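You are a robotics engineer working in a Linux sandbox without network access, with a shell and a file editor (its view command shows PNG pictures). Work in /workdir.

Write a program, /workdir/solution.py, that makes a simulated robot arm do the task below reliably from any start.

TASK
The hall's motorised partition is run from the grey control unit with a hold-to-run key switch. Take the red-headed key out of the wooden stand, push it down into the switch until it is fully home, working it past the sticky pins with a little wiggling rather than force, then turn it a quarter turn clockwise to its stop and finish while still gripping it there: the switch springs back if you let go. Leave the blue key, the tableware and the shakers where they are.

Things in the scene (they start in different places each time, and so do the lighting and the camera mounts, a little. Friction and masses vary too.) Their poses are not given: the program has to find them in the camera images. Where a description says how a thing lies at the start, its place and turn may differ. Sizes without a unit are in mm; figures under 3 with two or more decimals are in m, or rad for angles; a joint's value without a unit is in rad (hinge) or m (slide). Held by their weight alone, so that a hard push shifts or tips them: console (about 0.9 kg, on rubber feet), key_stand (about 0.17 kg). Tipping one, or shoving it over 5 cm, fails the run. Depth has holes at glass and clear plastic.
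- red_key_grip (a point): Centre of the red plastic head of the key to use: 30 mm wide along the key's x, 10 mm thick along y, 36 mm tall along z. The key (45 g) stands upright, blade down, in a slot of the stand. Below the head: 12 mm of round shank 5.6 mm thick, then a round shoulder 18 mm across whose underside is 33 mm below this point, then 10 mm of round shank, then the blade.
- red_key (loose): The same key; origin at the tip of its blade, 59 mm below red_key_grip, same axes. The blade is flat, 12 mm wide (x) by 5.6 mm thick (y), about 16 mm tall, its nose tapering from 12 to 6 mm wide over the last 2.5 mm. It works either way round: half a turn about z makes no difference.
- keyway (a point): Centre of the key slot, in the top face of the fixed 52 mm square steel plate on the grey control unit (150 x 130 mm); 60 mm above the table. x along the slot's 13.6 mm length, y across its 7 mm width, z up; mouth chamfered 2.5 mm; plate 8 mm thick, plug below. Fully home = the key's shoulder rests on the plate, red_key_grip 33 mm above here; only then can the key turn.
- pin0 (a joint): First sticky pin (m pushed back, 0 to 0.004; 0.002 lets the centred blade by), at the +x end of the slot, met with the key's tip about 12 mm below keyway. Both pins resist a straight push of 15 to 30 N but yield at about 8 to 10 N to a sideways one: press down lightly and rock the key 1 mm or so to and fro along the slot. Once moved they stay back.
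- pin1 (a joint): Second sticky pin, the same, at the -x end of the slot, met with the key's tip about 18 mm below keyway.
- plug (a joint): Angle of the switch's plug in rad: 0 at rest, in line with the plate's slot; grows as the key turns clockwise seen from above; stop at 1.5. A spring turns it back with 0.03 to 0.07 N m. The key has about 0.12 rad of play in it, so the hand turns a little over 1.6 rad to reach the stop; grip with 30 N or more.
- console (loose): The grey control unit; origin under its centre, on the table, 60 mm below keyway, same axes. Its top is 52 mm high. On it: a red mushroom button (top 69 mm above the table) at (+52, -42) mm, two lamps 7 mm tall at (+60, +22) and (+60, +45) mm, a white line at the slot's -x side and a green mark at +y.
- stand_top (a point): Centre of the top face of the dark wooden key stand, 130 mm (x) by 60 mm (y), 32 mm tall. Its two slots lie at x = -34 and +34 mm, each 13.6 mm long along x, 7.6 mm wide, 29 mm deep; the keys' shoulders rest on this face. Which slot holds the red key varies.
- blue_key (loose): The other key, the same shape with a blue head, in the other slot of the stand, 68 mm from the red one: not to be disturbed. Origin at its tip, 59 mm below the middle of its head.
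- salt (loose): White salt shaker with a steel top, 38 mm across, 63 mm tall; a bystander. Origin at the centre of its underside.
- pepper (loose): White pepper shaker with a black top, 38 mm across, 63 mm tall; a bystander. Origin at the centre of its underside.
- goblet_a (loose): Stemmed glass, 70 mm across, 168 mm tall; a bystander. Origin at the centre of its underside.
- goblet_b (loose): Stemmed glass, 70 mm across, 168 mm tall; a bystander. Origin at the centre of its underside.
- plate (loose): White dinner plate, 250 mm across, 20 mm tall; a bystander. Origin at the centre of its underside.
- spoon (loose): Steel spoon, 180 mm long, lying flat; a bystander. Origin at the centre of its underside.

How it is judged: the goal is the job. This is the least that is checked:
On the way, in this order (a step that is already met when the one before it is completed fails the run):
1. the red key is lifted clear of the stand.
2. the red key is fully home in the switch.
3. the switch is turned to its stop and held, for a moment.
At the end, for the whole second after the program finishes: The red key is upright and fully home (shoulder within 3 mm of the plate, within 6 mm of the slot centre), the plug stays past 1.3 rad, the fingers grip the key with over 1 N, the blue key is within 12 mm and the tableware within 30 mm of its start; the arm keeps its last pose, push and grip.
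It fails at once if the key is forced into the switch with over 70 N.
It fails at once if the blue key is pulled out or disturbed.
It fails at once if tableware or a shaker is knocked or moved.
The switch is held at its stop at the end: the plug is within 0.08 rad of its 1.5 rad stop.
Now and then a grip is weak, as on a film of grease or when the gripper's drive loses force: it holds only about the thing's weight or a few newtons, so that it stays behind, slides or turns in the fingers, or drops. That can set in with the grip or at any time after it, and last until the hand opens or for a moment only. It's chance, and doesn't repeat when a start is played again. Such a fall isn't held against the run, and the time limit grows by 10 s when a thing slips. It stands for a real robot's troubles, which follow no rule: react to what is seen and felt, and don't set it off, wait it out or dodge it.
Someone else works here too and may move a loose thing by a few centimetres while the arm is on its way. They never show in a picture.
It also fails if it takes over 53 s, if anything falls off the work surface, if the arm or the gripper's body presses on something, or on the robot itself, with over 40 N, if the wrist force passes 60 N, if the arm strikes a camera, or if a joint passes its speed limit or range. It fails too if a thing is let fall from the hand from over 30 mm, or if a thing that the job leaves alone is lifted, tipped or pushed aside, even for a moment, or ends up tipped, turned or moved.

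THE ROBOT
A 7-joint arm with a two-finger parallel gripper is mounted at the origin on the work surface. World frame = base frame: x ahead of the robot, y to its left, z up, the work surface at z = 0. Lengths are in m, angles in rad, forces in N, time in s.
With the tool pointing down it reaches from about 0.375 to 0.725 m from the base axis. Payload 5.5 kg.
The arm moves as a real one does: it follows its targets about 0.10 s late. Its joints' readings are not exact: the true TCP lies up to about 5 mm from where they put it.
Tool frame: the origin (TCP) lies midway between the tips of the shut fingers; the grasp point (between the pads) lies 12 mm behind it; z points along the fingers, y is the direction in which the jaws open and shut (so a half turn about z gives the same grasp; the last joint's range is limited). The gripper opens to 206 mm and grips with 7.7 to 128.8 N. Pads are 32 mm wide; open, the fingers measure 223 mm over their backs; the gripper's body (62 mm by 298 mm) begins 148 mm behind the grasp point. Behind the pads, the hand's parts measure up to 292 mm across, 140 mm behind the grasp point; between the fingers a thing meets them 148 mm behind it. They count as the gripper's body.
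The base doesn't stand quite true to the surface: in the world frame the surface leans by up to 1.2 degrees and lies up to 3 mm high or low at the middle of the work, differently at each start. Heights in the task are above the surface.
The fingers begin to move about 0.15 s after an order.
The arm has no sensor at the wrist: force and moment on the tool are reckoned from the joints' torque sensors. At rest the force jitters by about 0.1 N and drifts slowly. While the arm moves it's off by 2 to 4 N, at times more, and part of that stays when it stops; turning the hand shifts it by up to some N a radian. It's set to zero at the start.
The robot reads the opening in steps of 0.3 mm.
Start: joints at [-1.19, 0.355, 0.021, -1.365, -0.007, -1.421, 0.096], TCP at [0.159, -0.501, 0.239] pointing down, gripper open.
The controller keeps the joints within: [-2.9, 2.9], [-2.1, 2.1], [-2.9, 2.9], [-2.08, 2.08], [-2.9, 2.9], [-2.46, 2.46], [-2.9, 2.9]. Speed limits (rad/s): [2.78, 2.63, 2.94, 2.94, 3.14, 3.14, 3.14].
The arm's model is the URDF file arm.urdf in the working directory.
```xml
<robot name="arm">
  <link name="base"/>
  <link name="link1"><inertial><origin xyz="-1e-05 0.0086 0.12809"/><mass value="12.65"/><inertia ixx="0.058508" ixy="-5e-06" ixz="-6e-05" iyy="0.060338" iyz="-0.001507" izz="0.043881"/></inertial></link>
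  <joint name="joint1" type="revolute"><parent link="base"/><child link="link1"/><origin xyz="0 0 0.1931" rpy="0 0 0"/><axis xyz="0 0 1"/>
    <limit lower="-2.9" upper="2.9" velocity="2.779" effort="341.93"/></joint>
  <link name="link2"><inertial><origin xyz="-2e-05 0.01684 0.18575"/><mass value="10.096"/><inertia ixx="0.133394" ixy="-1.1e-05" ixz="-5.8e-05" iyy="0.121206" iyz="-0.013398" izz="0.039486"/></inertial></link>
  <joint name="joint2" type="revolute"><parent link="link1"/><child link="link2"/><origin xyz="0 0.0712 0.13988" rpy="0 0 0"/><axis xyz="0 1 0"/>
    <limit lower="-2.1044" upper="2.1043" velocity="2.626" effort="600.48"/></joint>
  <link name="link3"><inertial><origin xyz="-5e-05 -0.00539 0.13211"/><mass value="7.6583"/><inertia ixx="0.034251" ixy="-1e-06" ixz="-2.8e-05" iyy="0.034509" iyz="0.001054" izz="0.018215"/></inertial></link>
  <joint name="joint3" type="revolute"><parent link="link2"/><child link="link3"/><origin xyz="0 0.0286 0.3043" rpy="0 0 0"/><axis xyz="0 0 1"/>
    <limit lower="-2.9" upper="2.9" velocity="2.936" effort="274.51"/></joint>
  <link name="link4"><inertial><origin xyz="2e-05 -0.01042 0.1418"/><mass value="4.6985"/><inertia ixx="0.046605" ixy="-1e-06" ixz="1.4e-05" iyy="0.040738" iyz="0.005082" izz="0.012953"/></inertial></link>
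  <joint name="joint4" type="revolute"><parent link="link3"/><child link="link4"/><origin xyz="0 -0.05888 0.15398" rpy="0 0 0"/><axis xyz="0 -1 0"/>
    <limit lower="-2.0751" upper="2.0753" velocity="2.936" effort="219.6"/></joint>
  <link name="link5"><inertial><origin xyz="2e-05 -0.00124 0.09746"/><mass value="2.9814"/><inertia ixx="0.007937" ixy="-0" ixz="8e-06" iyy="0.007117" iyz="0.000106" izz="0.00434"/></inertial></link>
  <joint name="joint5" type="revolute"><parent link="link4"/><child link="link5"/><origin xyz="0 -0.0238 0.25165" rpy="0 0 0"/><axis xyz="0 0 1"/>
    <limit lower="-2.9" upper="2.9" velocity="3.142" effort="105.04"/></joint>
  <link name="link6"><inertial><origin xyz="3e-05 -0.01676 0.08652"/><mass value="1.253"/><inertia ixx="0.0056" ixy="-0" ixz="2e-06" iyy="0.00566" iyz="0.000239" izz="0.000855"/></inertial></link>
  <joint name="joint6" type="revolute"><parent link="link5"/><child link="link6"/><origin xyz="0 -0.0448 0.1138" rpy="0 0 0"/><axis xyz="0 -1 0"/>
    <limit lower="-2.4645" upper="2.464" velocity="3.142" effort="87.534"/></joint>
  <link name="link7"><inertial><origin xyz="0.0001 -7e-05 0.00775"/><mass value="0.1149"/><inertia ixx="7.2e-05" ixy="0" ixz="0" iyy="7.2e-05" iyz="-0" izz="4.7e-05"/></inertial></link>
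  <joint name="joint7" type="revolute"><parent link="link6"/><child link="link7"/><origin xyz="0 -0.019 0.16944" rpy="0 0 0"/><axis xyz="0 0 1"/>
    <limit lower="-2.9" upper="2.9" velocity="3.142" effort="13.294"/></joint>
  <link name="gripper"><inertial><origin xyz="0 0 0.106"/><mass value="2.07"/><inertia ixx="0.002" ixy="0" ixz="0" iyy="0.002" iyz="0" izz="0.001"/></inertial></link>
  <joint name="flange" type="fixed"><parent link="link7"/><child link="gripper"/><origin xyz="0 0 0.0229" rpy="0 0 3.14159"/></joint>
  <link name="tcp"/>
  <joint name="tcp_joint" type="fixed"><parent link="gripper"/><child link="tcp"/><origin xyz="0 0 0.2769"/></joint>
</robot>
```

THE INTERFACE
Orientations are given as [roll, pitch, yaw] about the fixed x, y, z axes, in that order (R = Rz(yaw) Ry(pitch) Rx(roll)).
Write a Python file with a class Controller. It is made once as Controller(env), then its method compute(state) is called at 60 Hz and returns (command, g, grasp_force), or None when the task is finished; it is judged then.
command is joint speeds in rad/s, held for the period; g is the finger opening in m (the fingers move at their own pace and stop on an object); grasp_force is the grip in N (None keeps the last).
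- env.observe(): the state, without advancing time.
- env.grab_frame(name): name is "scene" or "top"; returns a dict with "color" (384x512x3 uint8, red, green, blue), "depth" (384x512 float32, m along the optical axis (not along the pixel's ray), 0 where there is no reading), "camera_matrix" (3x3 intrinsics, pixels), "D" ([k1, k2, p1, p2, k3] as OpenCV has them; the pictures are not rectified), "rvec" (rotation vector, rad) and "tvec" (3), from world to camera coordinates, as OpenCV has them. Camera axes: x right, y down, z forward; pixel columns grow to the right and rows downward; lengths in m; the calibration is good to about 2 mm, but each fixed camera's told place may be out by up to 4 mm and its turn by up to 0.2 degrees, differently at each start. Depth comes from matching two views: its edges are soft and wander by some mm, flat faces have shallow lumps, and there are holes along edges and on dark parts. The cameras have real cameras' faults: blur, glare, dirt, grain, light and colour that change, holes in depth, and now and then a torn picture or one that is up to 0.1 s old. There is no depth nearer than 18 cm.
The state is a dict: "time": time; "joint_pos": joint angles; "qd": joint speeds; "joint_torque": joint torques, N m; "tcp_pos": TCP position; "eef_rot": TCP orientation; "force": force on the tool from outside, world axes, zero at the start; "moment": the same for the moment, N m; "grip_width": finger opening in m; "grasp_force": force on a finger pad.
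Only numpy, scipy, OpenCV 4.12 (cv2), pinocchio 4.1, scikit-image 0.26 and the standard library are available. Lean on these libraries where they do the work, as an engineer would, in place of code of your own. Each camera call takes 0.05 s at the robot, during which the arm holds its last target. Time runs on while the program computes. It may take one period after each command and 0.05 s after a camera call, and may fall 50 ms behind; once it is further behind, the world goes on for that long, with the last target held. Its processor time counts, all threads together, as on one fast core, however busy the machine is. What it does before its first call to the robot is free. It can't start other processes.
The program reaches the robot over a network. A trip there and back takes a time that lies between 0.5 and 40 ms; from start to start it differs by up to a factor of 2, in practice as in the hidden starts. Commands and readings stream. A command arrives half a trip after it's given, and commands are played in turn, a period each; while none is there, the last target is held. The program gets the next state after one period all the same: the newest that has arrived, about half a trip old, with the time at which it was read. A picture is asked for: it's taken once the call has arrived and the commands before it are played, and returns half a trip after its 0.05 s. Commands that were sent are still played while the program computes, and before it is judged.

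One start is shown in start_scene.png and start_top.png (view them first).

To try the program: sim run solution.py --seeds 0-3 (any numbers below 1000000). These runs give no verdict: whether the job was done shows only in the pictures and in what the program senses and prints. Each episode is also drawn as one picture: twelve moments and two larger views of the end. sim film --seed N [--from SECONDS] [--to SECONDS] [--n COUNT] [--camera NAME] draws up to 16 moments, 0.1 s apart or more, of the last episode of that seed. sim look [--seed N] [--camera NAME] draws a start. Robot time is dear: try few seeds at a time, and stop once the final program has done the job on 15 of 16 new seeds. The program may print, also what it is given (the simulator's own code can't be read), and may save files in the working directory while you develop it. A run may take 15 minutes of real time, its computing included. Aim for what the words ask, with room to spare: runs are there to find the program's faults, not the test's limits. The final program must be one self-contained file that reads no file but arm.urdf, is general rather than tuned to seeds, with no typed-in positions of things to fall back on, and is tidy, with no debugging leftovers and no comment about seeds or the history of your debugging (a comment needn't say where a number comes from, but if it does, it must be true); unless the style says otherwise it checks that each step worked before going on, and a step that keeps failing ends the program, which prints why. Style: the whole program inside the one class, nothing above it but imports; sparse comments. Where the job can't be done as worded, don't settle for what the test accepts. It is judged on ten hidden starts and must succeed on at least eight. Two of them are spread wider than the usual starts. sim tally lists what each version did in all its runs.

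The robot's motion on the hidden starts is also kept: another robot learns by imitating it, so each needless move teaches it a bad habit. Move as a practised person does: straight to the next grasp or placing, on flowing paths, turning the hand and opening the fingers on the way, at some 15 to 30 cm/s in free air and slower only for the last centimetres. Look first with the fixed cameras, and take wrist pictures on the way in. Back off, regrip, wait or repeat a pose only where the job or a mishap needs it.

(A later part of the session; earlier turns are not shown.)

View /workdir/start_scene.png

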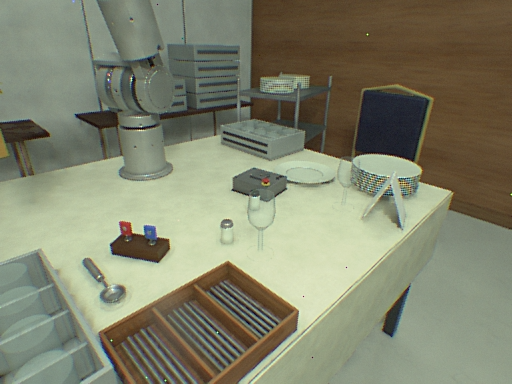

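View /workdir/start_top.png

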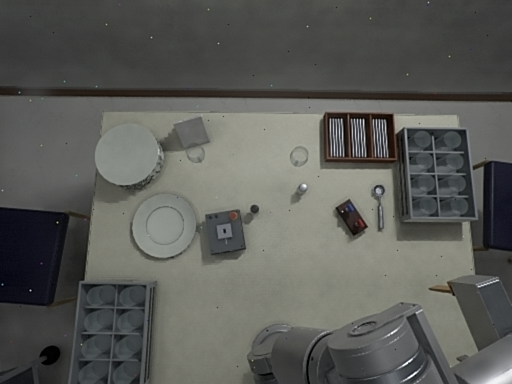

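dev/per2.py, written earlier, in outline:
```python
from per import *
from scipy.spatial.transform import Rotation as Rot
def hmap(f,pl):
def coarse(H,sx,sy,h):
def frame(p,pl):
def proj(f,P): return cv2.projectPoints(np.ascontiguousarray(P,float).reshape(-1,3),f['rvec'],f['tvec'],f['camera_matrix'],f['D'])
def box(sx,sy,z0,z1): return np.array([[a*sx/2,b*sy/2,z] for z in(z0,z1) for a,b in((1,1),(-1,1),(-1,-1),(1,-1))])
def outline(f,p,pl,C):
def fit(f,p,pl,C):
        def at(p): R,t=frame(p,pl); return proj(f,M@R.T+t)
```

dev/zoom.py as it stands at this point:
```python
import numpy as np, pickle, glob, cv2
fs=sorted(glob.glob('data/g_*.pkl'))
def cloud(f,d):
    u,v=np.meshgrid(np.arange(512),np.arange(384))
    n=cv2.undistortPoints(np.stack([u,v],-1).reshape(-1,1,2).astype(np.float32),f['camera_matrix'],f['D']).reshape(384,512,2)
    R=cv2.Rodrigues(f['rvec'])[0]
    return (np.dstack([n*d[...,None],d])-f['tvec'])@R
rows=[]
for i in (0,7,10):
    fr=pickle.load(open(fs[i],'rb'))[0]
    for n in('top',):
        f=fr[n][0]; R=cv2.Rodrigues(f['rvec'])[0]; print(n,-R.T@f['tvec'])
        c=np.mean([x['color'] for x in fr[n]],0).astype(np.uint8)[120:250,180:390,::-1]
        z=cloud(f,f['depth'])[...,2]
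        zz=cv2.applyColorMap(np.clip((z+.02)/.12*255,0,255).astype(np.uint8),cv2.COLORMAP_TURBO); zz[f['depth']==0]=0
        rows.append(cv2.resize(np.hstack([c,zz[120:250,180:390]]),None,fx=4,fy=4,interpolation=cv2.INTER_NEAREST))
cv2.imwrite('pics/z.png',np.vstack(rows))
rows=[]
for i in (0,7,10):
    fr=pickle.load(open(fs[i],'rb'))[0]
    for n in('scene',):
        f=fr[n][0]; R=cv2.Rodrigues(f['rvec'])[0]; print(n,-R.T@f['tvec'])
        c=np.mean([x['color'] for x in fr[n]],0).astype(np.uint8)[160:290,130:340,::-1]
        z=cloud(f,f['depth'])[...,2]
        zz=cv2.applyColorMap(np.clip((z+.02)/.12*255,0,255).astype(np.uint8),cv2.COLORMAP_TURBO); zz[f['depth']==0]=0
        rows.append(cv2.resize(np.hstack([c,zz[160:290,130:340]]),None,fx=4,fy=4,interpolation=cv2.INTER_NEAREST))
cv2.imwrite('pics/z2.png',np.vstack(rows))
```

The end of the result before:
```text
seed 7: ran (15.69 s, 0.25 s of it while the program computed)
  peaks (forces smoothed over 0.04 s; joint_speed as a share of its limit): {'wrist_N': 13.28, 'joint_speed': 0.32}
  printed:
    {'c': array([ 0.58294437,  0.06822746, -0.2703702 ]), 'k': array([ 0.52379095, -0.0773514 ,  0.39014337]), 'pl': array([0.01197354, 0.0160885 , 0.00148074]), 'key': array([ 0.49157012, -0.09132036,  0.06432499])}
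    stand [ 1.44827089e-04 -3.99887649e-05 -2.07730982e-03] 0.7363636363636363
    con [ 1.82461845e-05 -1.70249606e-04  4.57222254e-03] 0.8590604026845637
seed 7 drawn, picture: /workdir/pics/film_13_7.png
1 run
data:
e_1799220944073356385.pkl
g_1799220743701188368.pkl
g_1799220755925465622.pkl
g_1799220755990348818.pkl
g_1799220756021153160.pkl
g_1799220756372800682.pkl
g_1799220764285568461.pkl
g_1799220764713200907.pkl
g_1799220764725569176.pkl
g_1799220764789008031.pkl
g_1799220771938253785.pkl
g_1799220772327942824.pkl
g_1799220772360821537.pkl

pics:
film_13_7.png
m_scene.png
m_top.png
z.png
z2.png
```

```bash
cd /workdir; python -c "import matplotlib" ; cat > dev/plot.py <<'E'
import numpy as np, cv2
COL=[(0,0,220),(0,150,0),(220,0,0),(0,0,0),(200,0,200)]
def plot(t,series,tags=None,fn='pics/p.png',W=1700,Hh=210):
    out=[]
    for name,Y in series:
        Y=np.array(Y,float).reshape(len(t),-1); im=np.full((Hh,W,3),255,np.uint8); lo,hi=np.nanmin(Y),np.nanmax(Y); hi=max(hi,lo+1e-6)
        X=lambda t_:60+(t_-t[0])/(t[-1]-t[0])*(W-70); V=lambda y:Hh-15-(y-lo)/(hi-lo)*(Hh-30)
        st=10**np.floor(np.log10((hi-lo)/3)); st*=1 if (hi-lo)/st<8 else 2 if (hi-lo)/st<16 else 5
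        for y in np.arange(np.ceil(lo/st)*st,hi,st):
            cv2.line(im,(60,int(V(y))),(W,int(V(y))),(225,)*3); cv2.putText(im,'%g'%round(y,5),(2,int(V(y))+4),0,.4,(0,0,0))
        dt=1 if t[-1]-t[0]>8 else .5
        for x in np.arange(np.ceil(t[0]),t[-1],dt):
            cv2.line(im,(int(X(x)),0),(int(X(x)),Hh),(225,)*3); cv2.putText(im,'%g'%x,(int(X(x)),Hh-2),0,.4,(0,0,0))
        if tags:
            for i in range(1,len(t)):
                if tags[i]!=tags[i-1]: cv2.line(im,(int(X(t[i])),0),(int(X(t[i])),Hh),(0,180,255)); cv2.putText(im,str(tags[i]),(int(X(t[i])),24+12*(i%2)),0,.4,(0,100,200))
        for k in range(Y.shape[1]): cv2.polylines(im,[np.c_[X(t),V(Y[:,k])].astype(np.int32)],False,COL[k%5],1,cv2.LINE_AA)
        cv2.putText(im,name,(65,12),0,.5,(0,0,0)); out.append(im)
    cv2.imwrite(fn,np.vstack(out))
E
cat > dev/v1.py <<'E'
from per2 import *
from plot import plot
log,fr,info=pickle.load(open(sorted(glob.glob('data/e_*'))[-1],'rb'))
A=lambda k:np.array([l[k] for l in log]); t=A('time')
plot(t,[('F',A('force')),('M',A('moment')),('err mm',np.clip(A('tcp_pos')-A('p'),-.002,.002)*1e3),('z',A('tcp_pos')[:,2]*1e3),('w',np.clip(np.c_[A('grip_width'),A('g')],0,.04)*1e3),('gf',A('grasp_force'))],[l['tag'] for l in log])
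ims=[]
for tag,c,f,st in fr:
    if c=='scene' and tag!='start':
        uv=proj(f,st['tcp_pos'])[0]; o=(uv-[50,80]).astype(int)
        im=cv2.resize(f['color'][o[1]:o[1]+120,o[0]:o[0]+100,::-1],None,fx=6,fy=6,interpolation=cv2.INTER_CUBIC); cv2.circle(im,tuple(((uv-o+.5)*6).astype(int)),3,(0,255,0)); ims.append(im)
cv2.imwrite('pics/z.png',np.vstack([np.hstack(ims[:3]),np.hstack(ims[3:6])]))
cv2.imwrite('pics/z2.png',np.vstack([np.hstack([f['color'][...,::-1] for tag,c,f,st in fr if c==n and tag in('hover','lift','over')]) for n in('scene','top')]))
E
python dev/v1.py
```

View /workdir/pics/film_13_7.png

View /workdir/pics/p.png

View /workdir/pics/z.png

View /workdir/pics/z2.png

```text
Traceback (most recent call last):
  File "<string>", line 1, in <module>
    import matplotlib
ModuleNotFoundError: No module named 'matplotlib'
```

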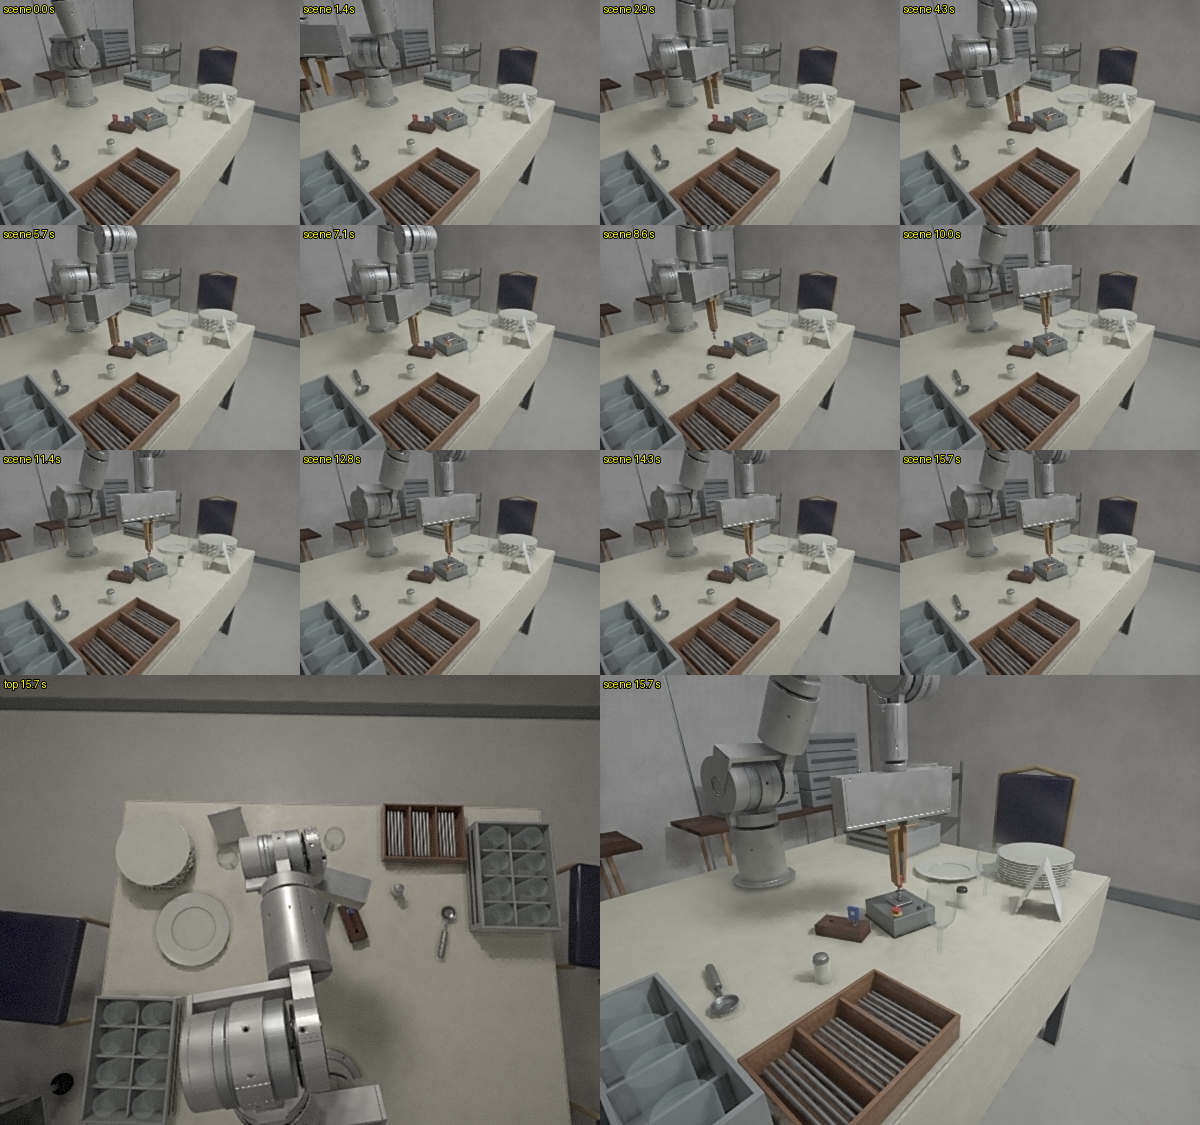

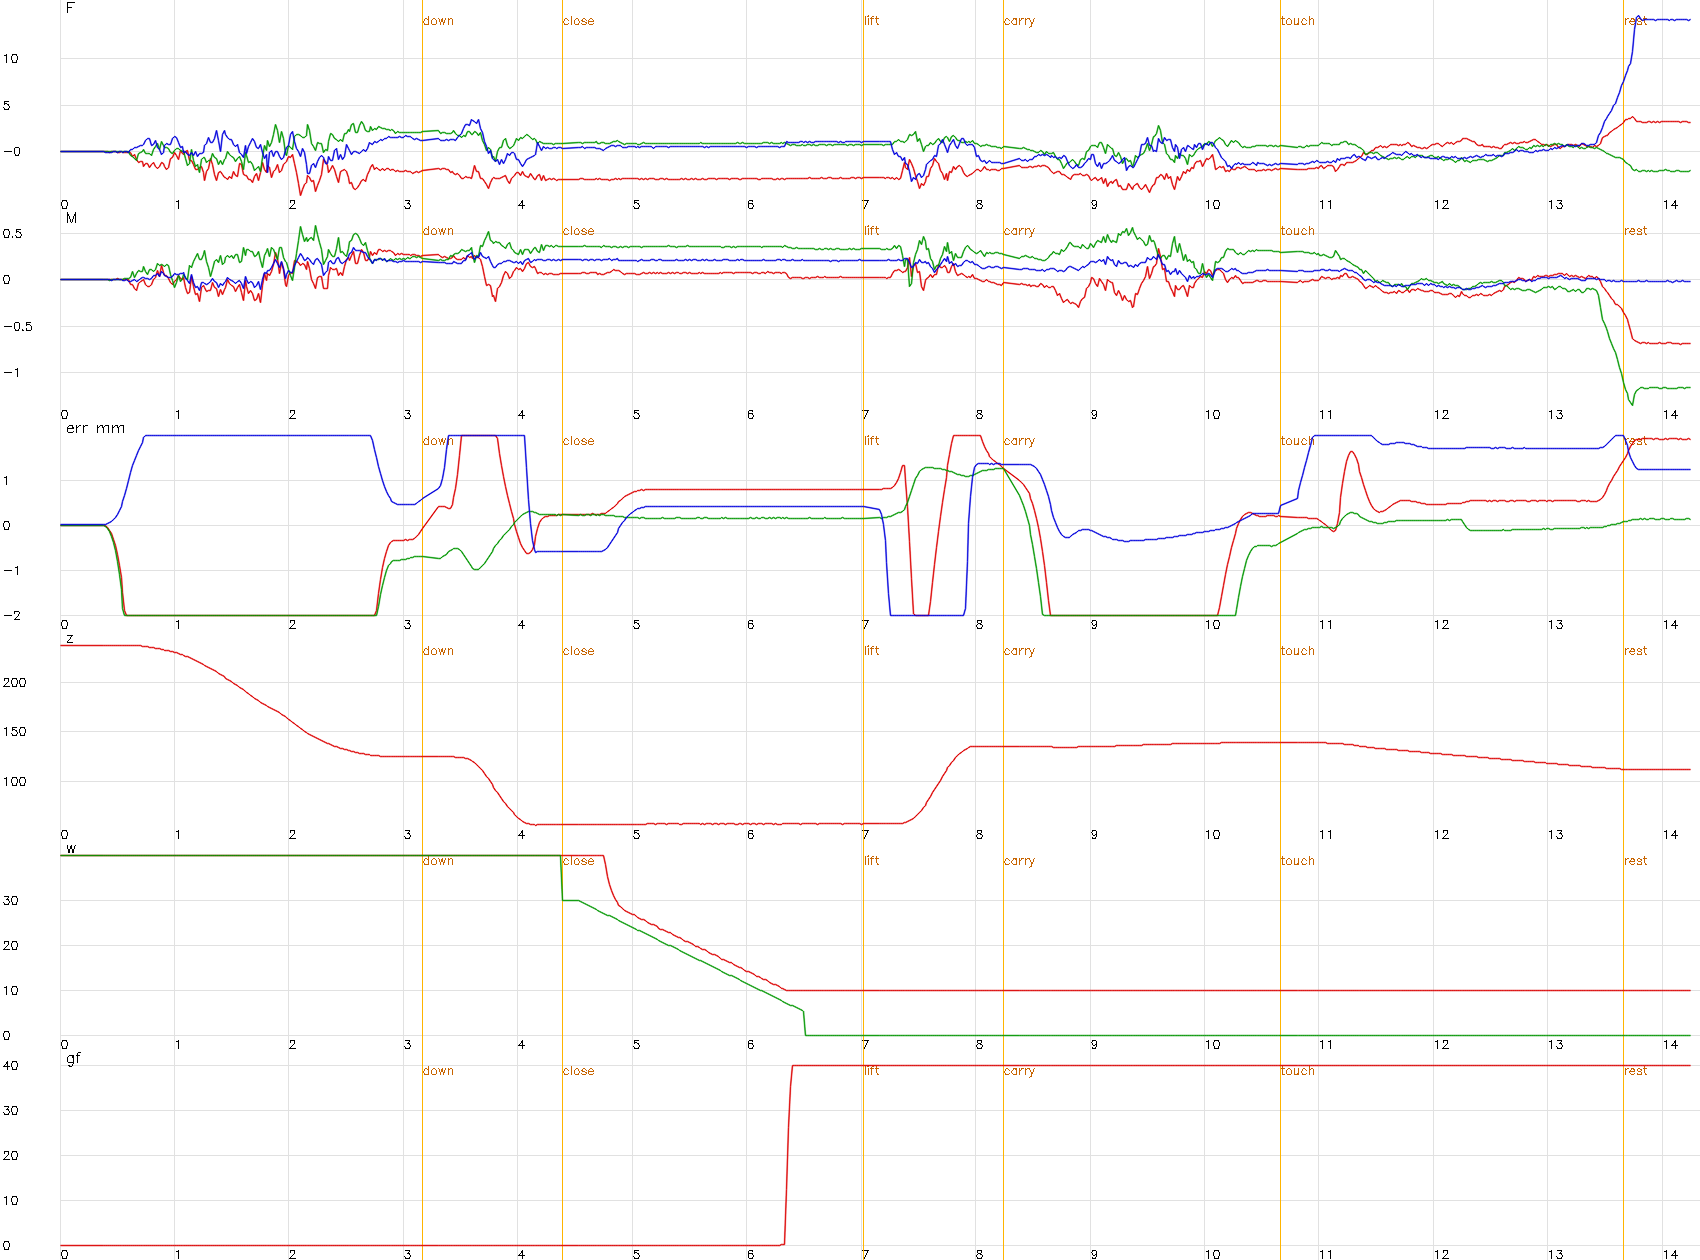

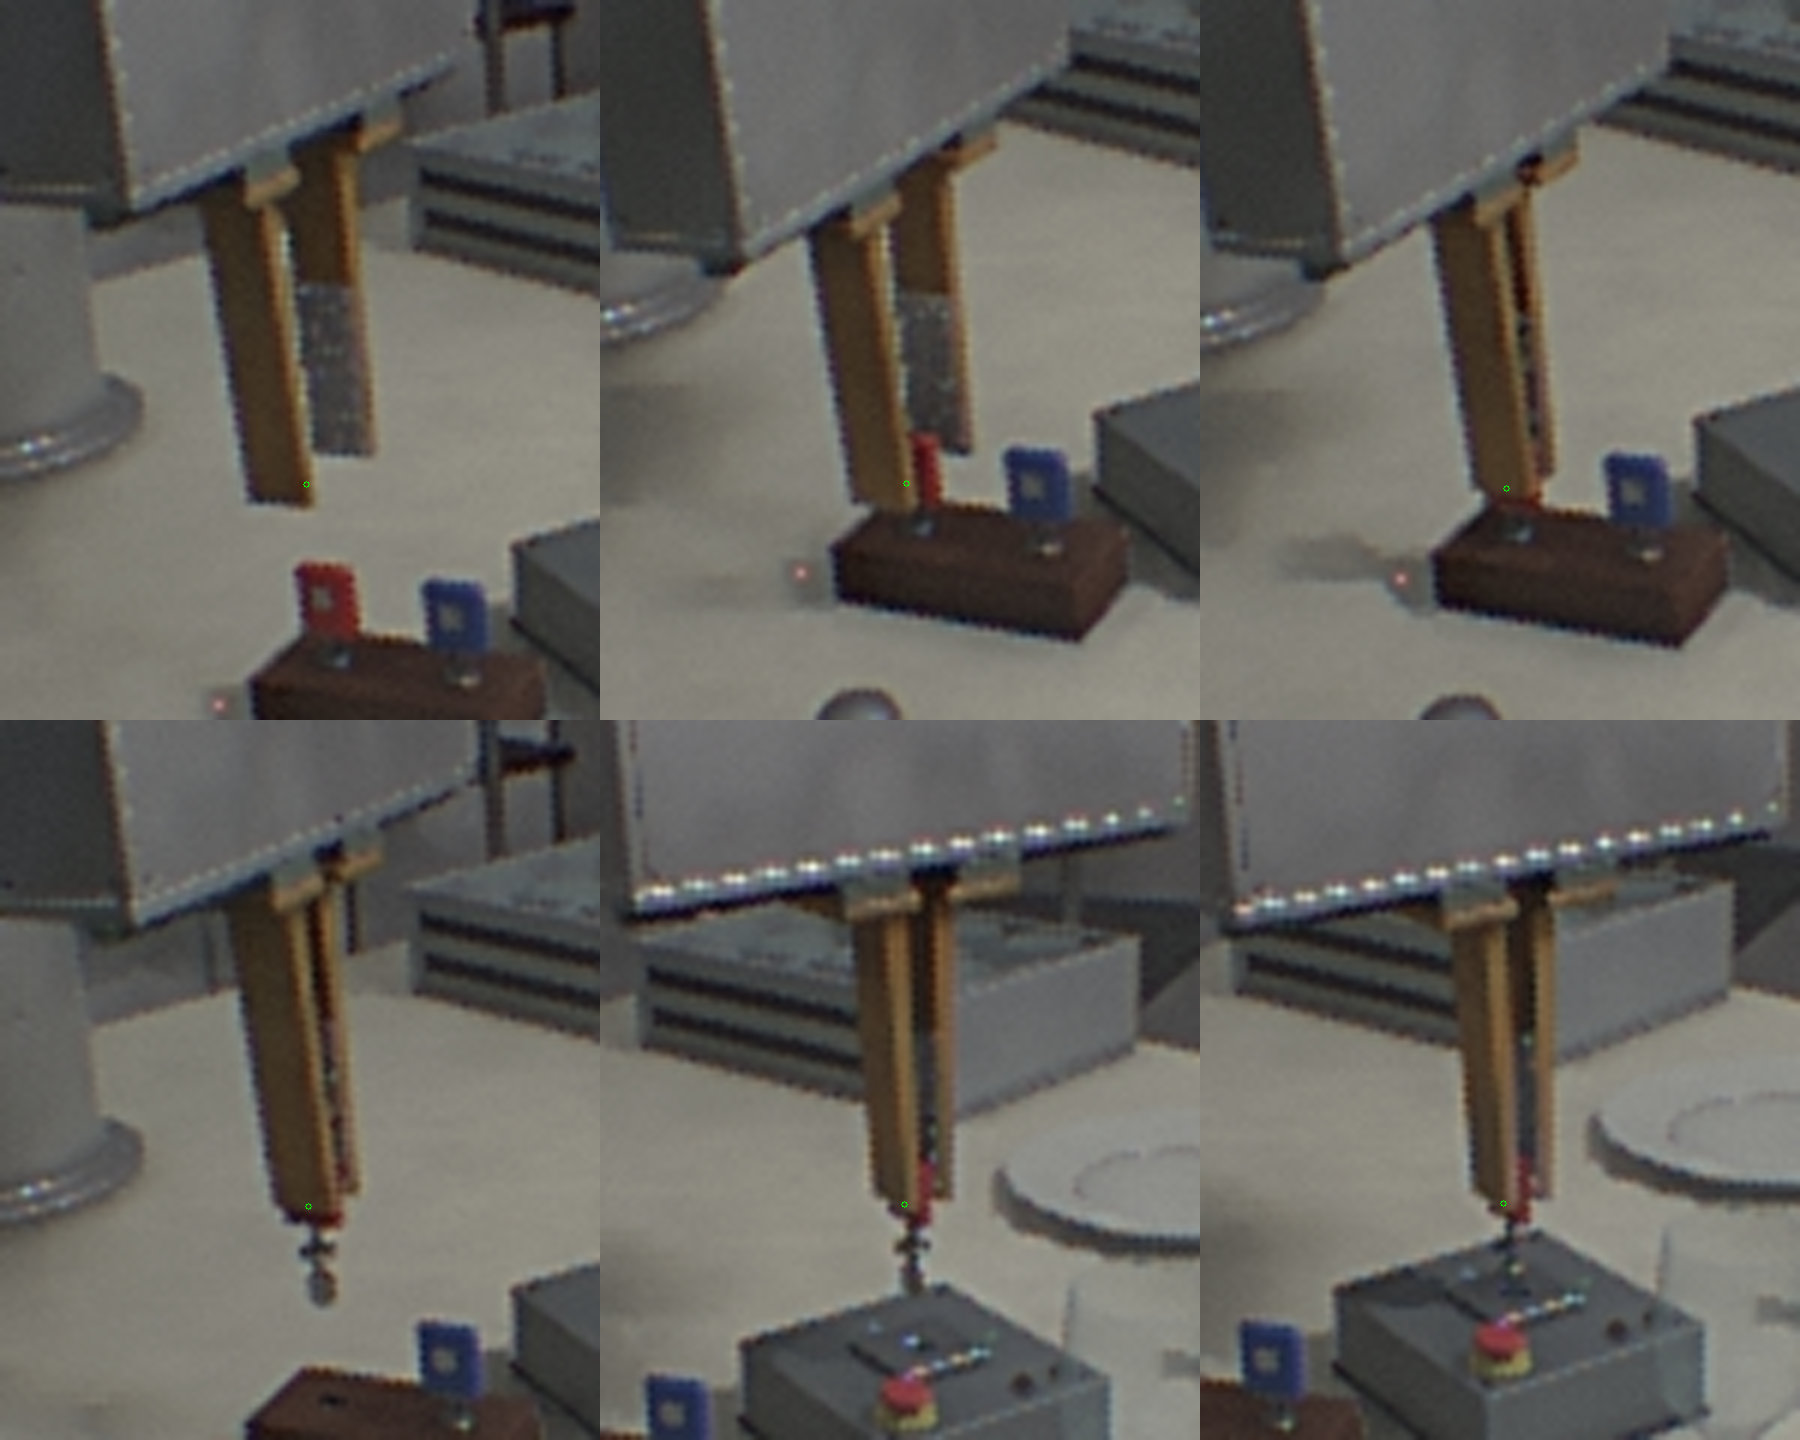

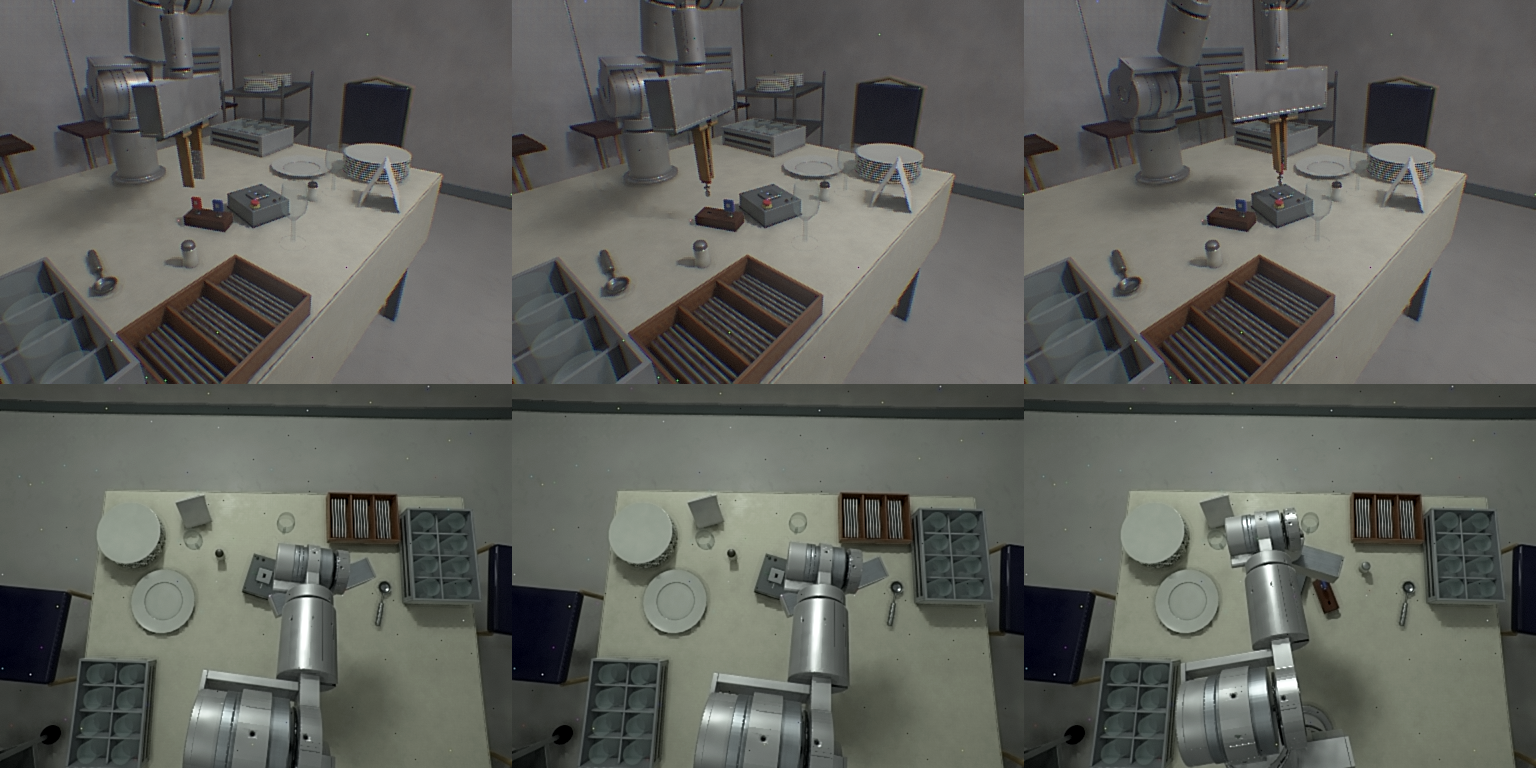

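```bash
cd /workdir; cat > dev/v2.py <<'E'
from per2 import *
np.set_printoptions(precision=1,suppress=True)
log,fr,info=pickle.load(open(sorted(glob.glob('data/e_*'))[-1],'rb'))
ims=[];im2=[]
for tag,c,f,st in fr:
    if c!='scene' or tag=='start': continue
    R=Rot.from_euler('xyz',st['eef_rot']).as_matrix(); t=st['tcp_pos']
    L=(cloud(f)-t)@R
    cam=(-cv2.Rodrigues(f['rvec'])[0].T@f['tvec']-t)@R
    m=(abs(L[...,1])<.13)&(L[...,2]<-.175)&(L[...,2]>-.235)&(abs(L[...,0]-.031)<.015)
    print(tag,cam*1e3,m.sum(),np.median(L[m][:,0])*1e3-31,L[m][:,0].std()*1e3)
    uv=proj(f,t)[0]; o=(uv-[70,120]).astype(int); o[1]=max(o[1],0); sl=np.s_[o[1]:o[1]+140,o[0]:o[0]+140]
    zz=cv2.applyColorMap(np.clip((L[...,0]-.016)/.03*255,0,255).astype(np.uint8),cv2.COLORMAP_TURBO)
    ims.append(cv2.resize(zz[sl],None,fx=3,fy=3,interpolation=0))
    if tag in('hover','over'):
        g=st['grip_width']/2
        im=cv2.resize(f['color'][sl][...,::-1],None,fx=8,fy=8,interpolation=cv2.INTER_CUBIC); im=cv2.convertScaleAbs(im,alpha=1.5)
        for B in(box(.032,.0085,-.15,0)+[0,g+.00425,0],box(.032,.0085,-.15,0)-[0,g+.00425,0],box(.062,.298,-.26,-.16)):
            q=((proj(f,B@R.T+t)-o+.5)*8).astype(int)
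            for a,b in[(0,1),(1,2),(2,3),(3,0),(4,5),(5,6),(6,7),(7,4),(0,4),(1,5),(2,6),(3,7)]: cv2.line(im,tuple(q[a]),tuple(q[b]),(0,255,0))
        im2.append(im)
cv2.imwrite('pics/z.png',np.vstack([np.hstack(ims[:3]),np.hstack(ims[3:6])])); cv2.imwrite('pics/z2.png',np.hstack(im2))
E
python dev/v2.py
```

View /workdir/pics/z.png

View /workdir/pics/z2.png

```text
hover [ 440.1  700.7 -338.2] 1327 3.876537373421101 1.6781778843738762
at [ 437.9  701.6 -408.9] 1174 4.182545919046248 1.5509869564729377
grip [ 438.7  701.4 -406.5] 1165 3.8673024591415626 1.47218184121395
lift [ 436.5  703.9 -325.7] 1348 3.3239347835882356 2.125431891563276
over [ 732.1  460.9 -328.2] 1968 2.525686873981442 1.907276687075211
touch [ 731.4  462.1 -354.1] 1879 2.162569660672631 1.8108636896665986
```

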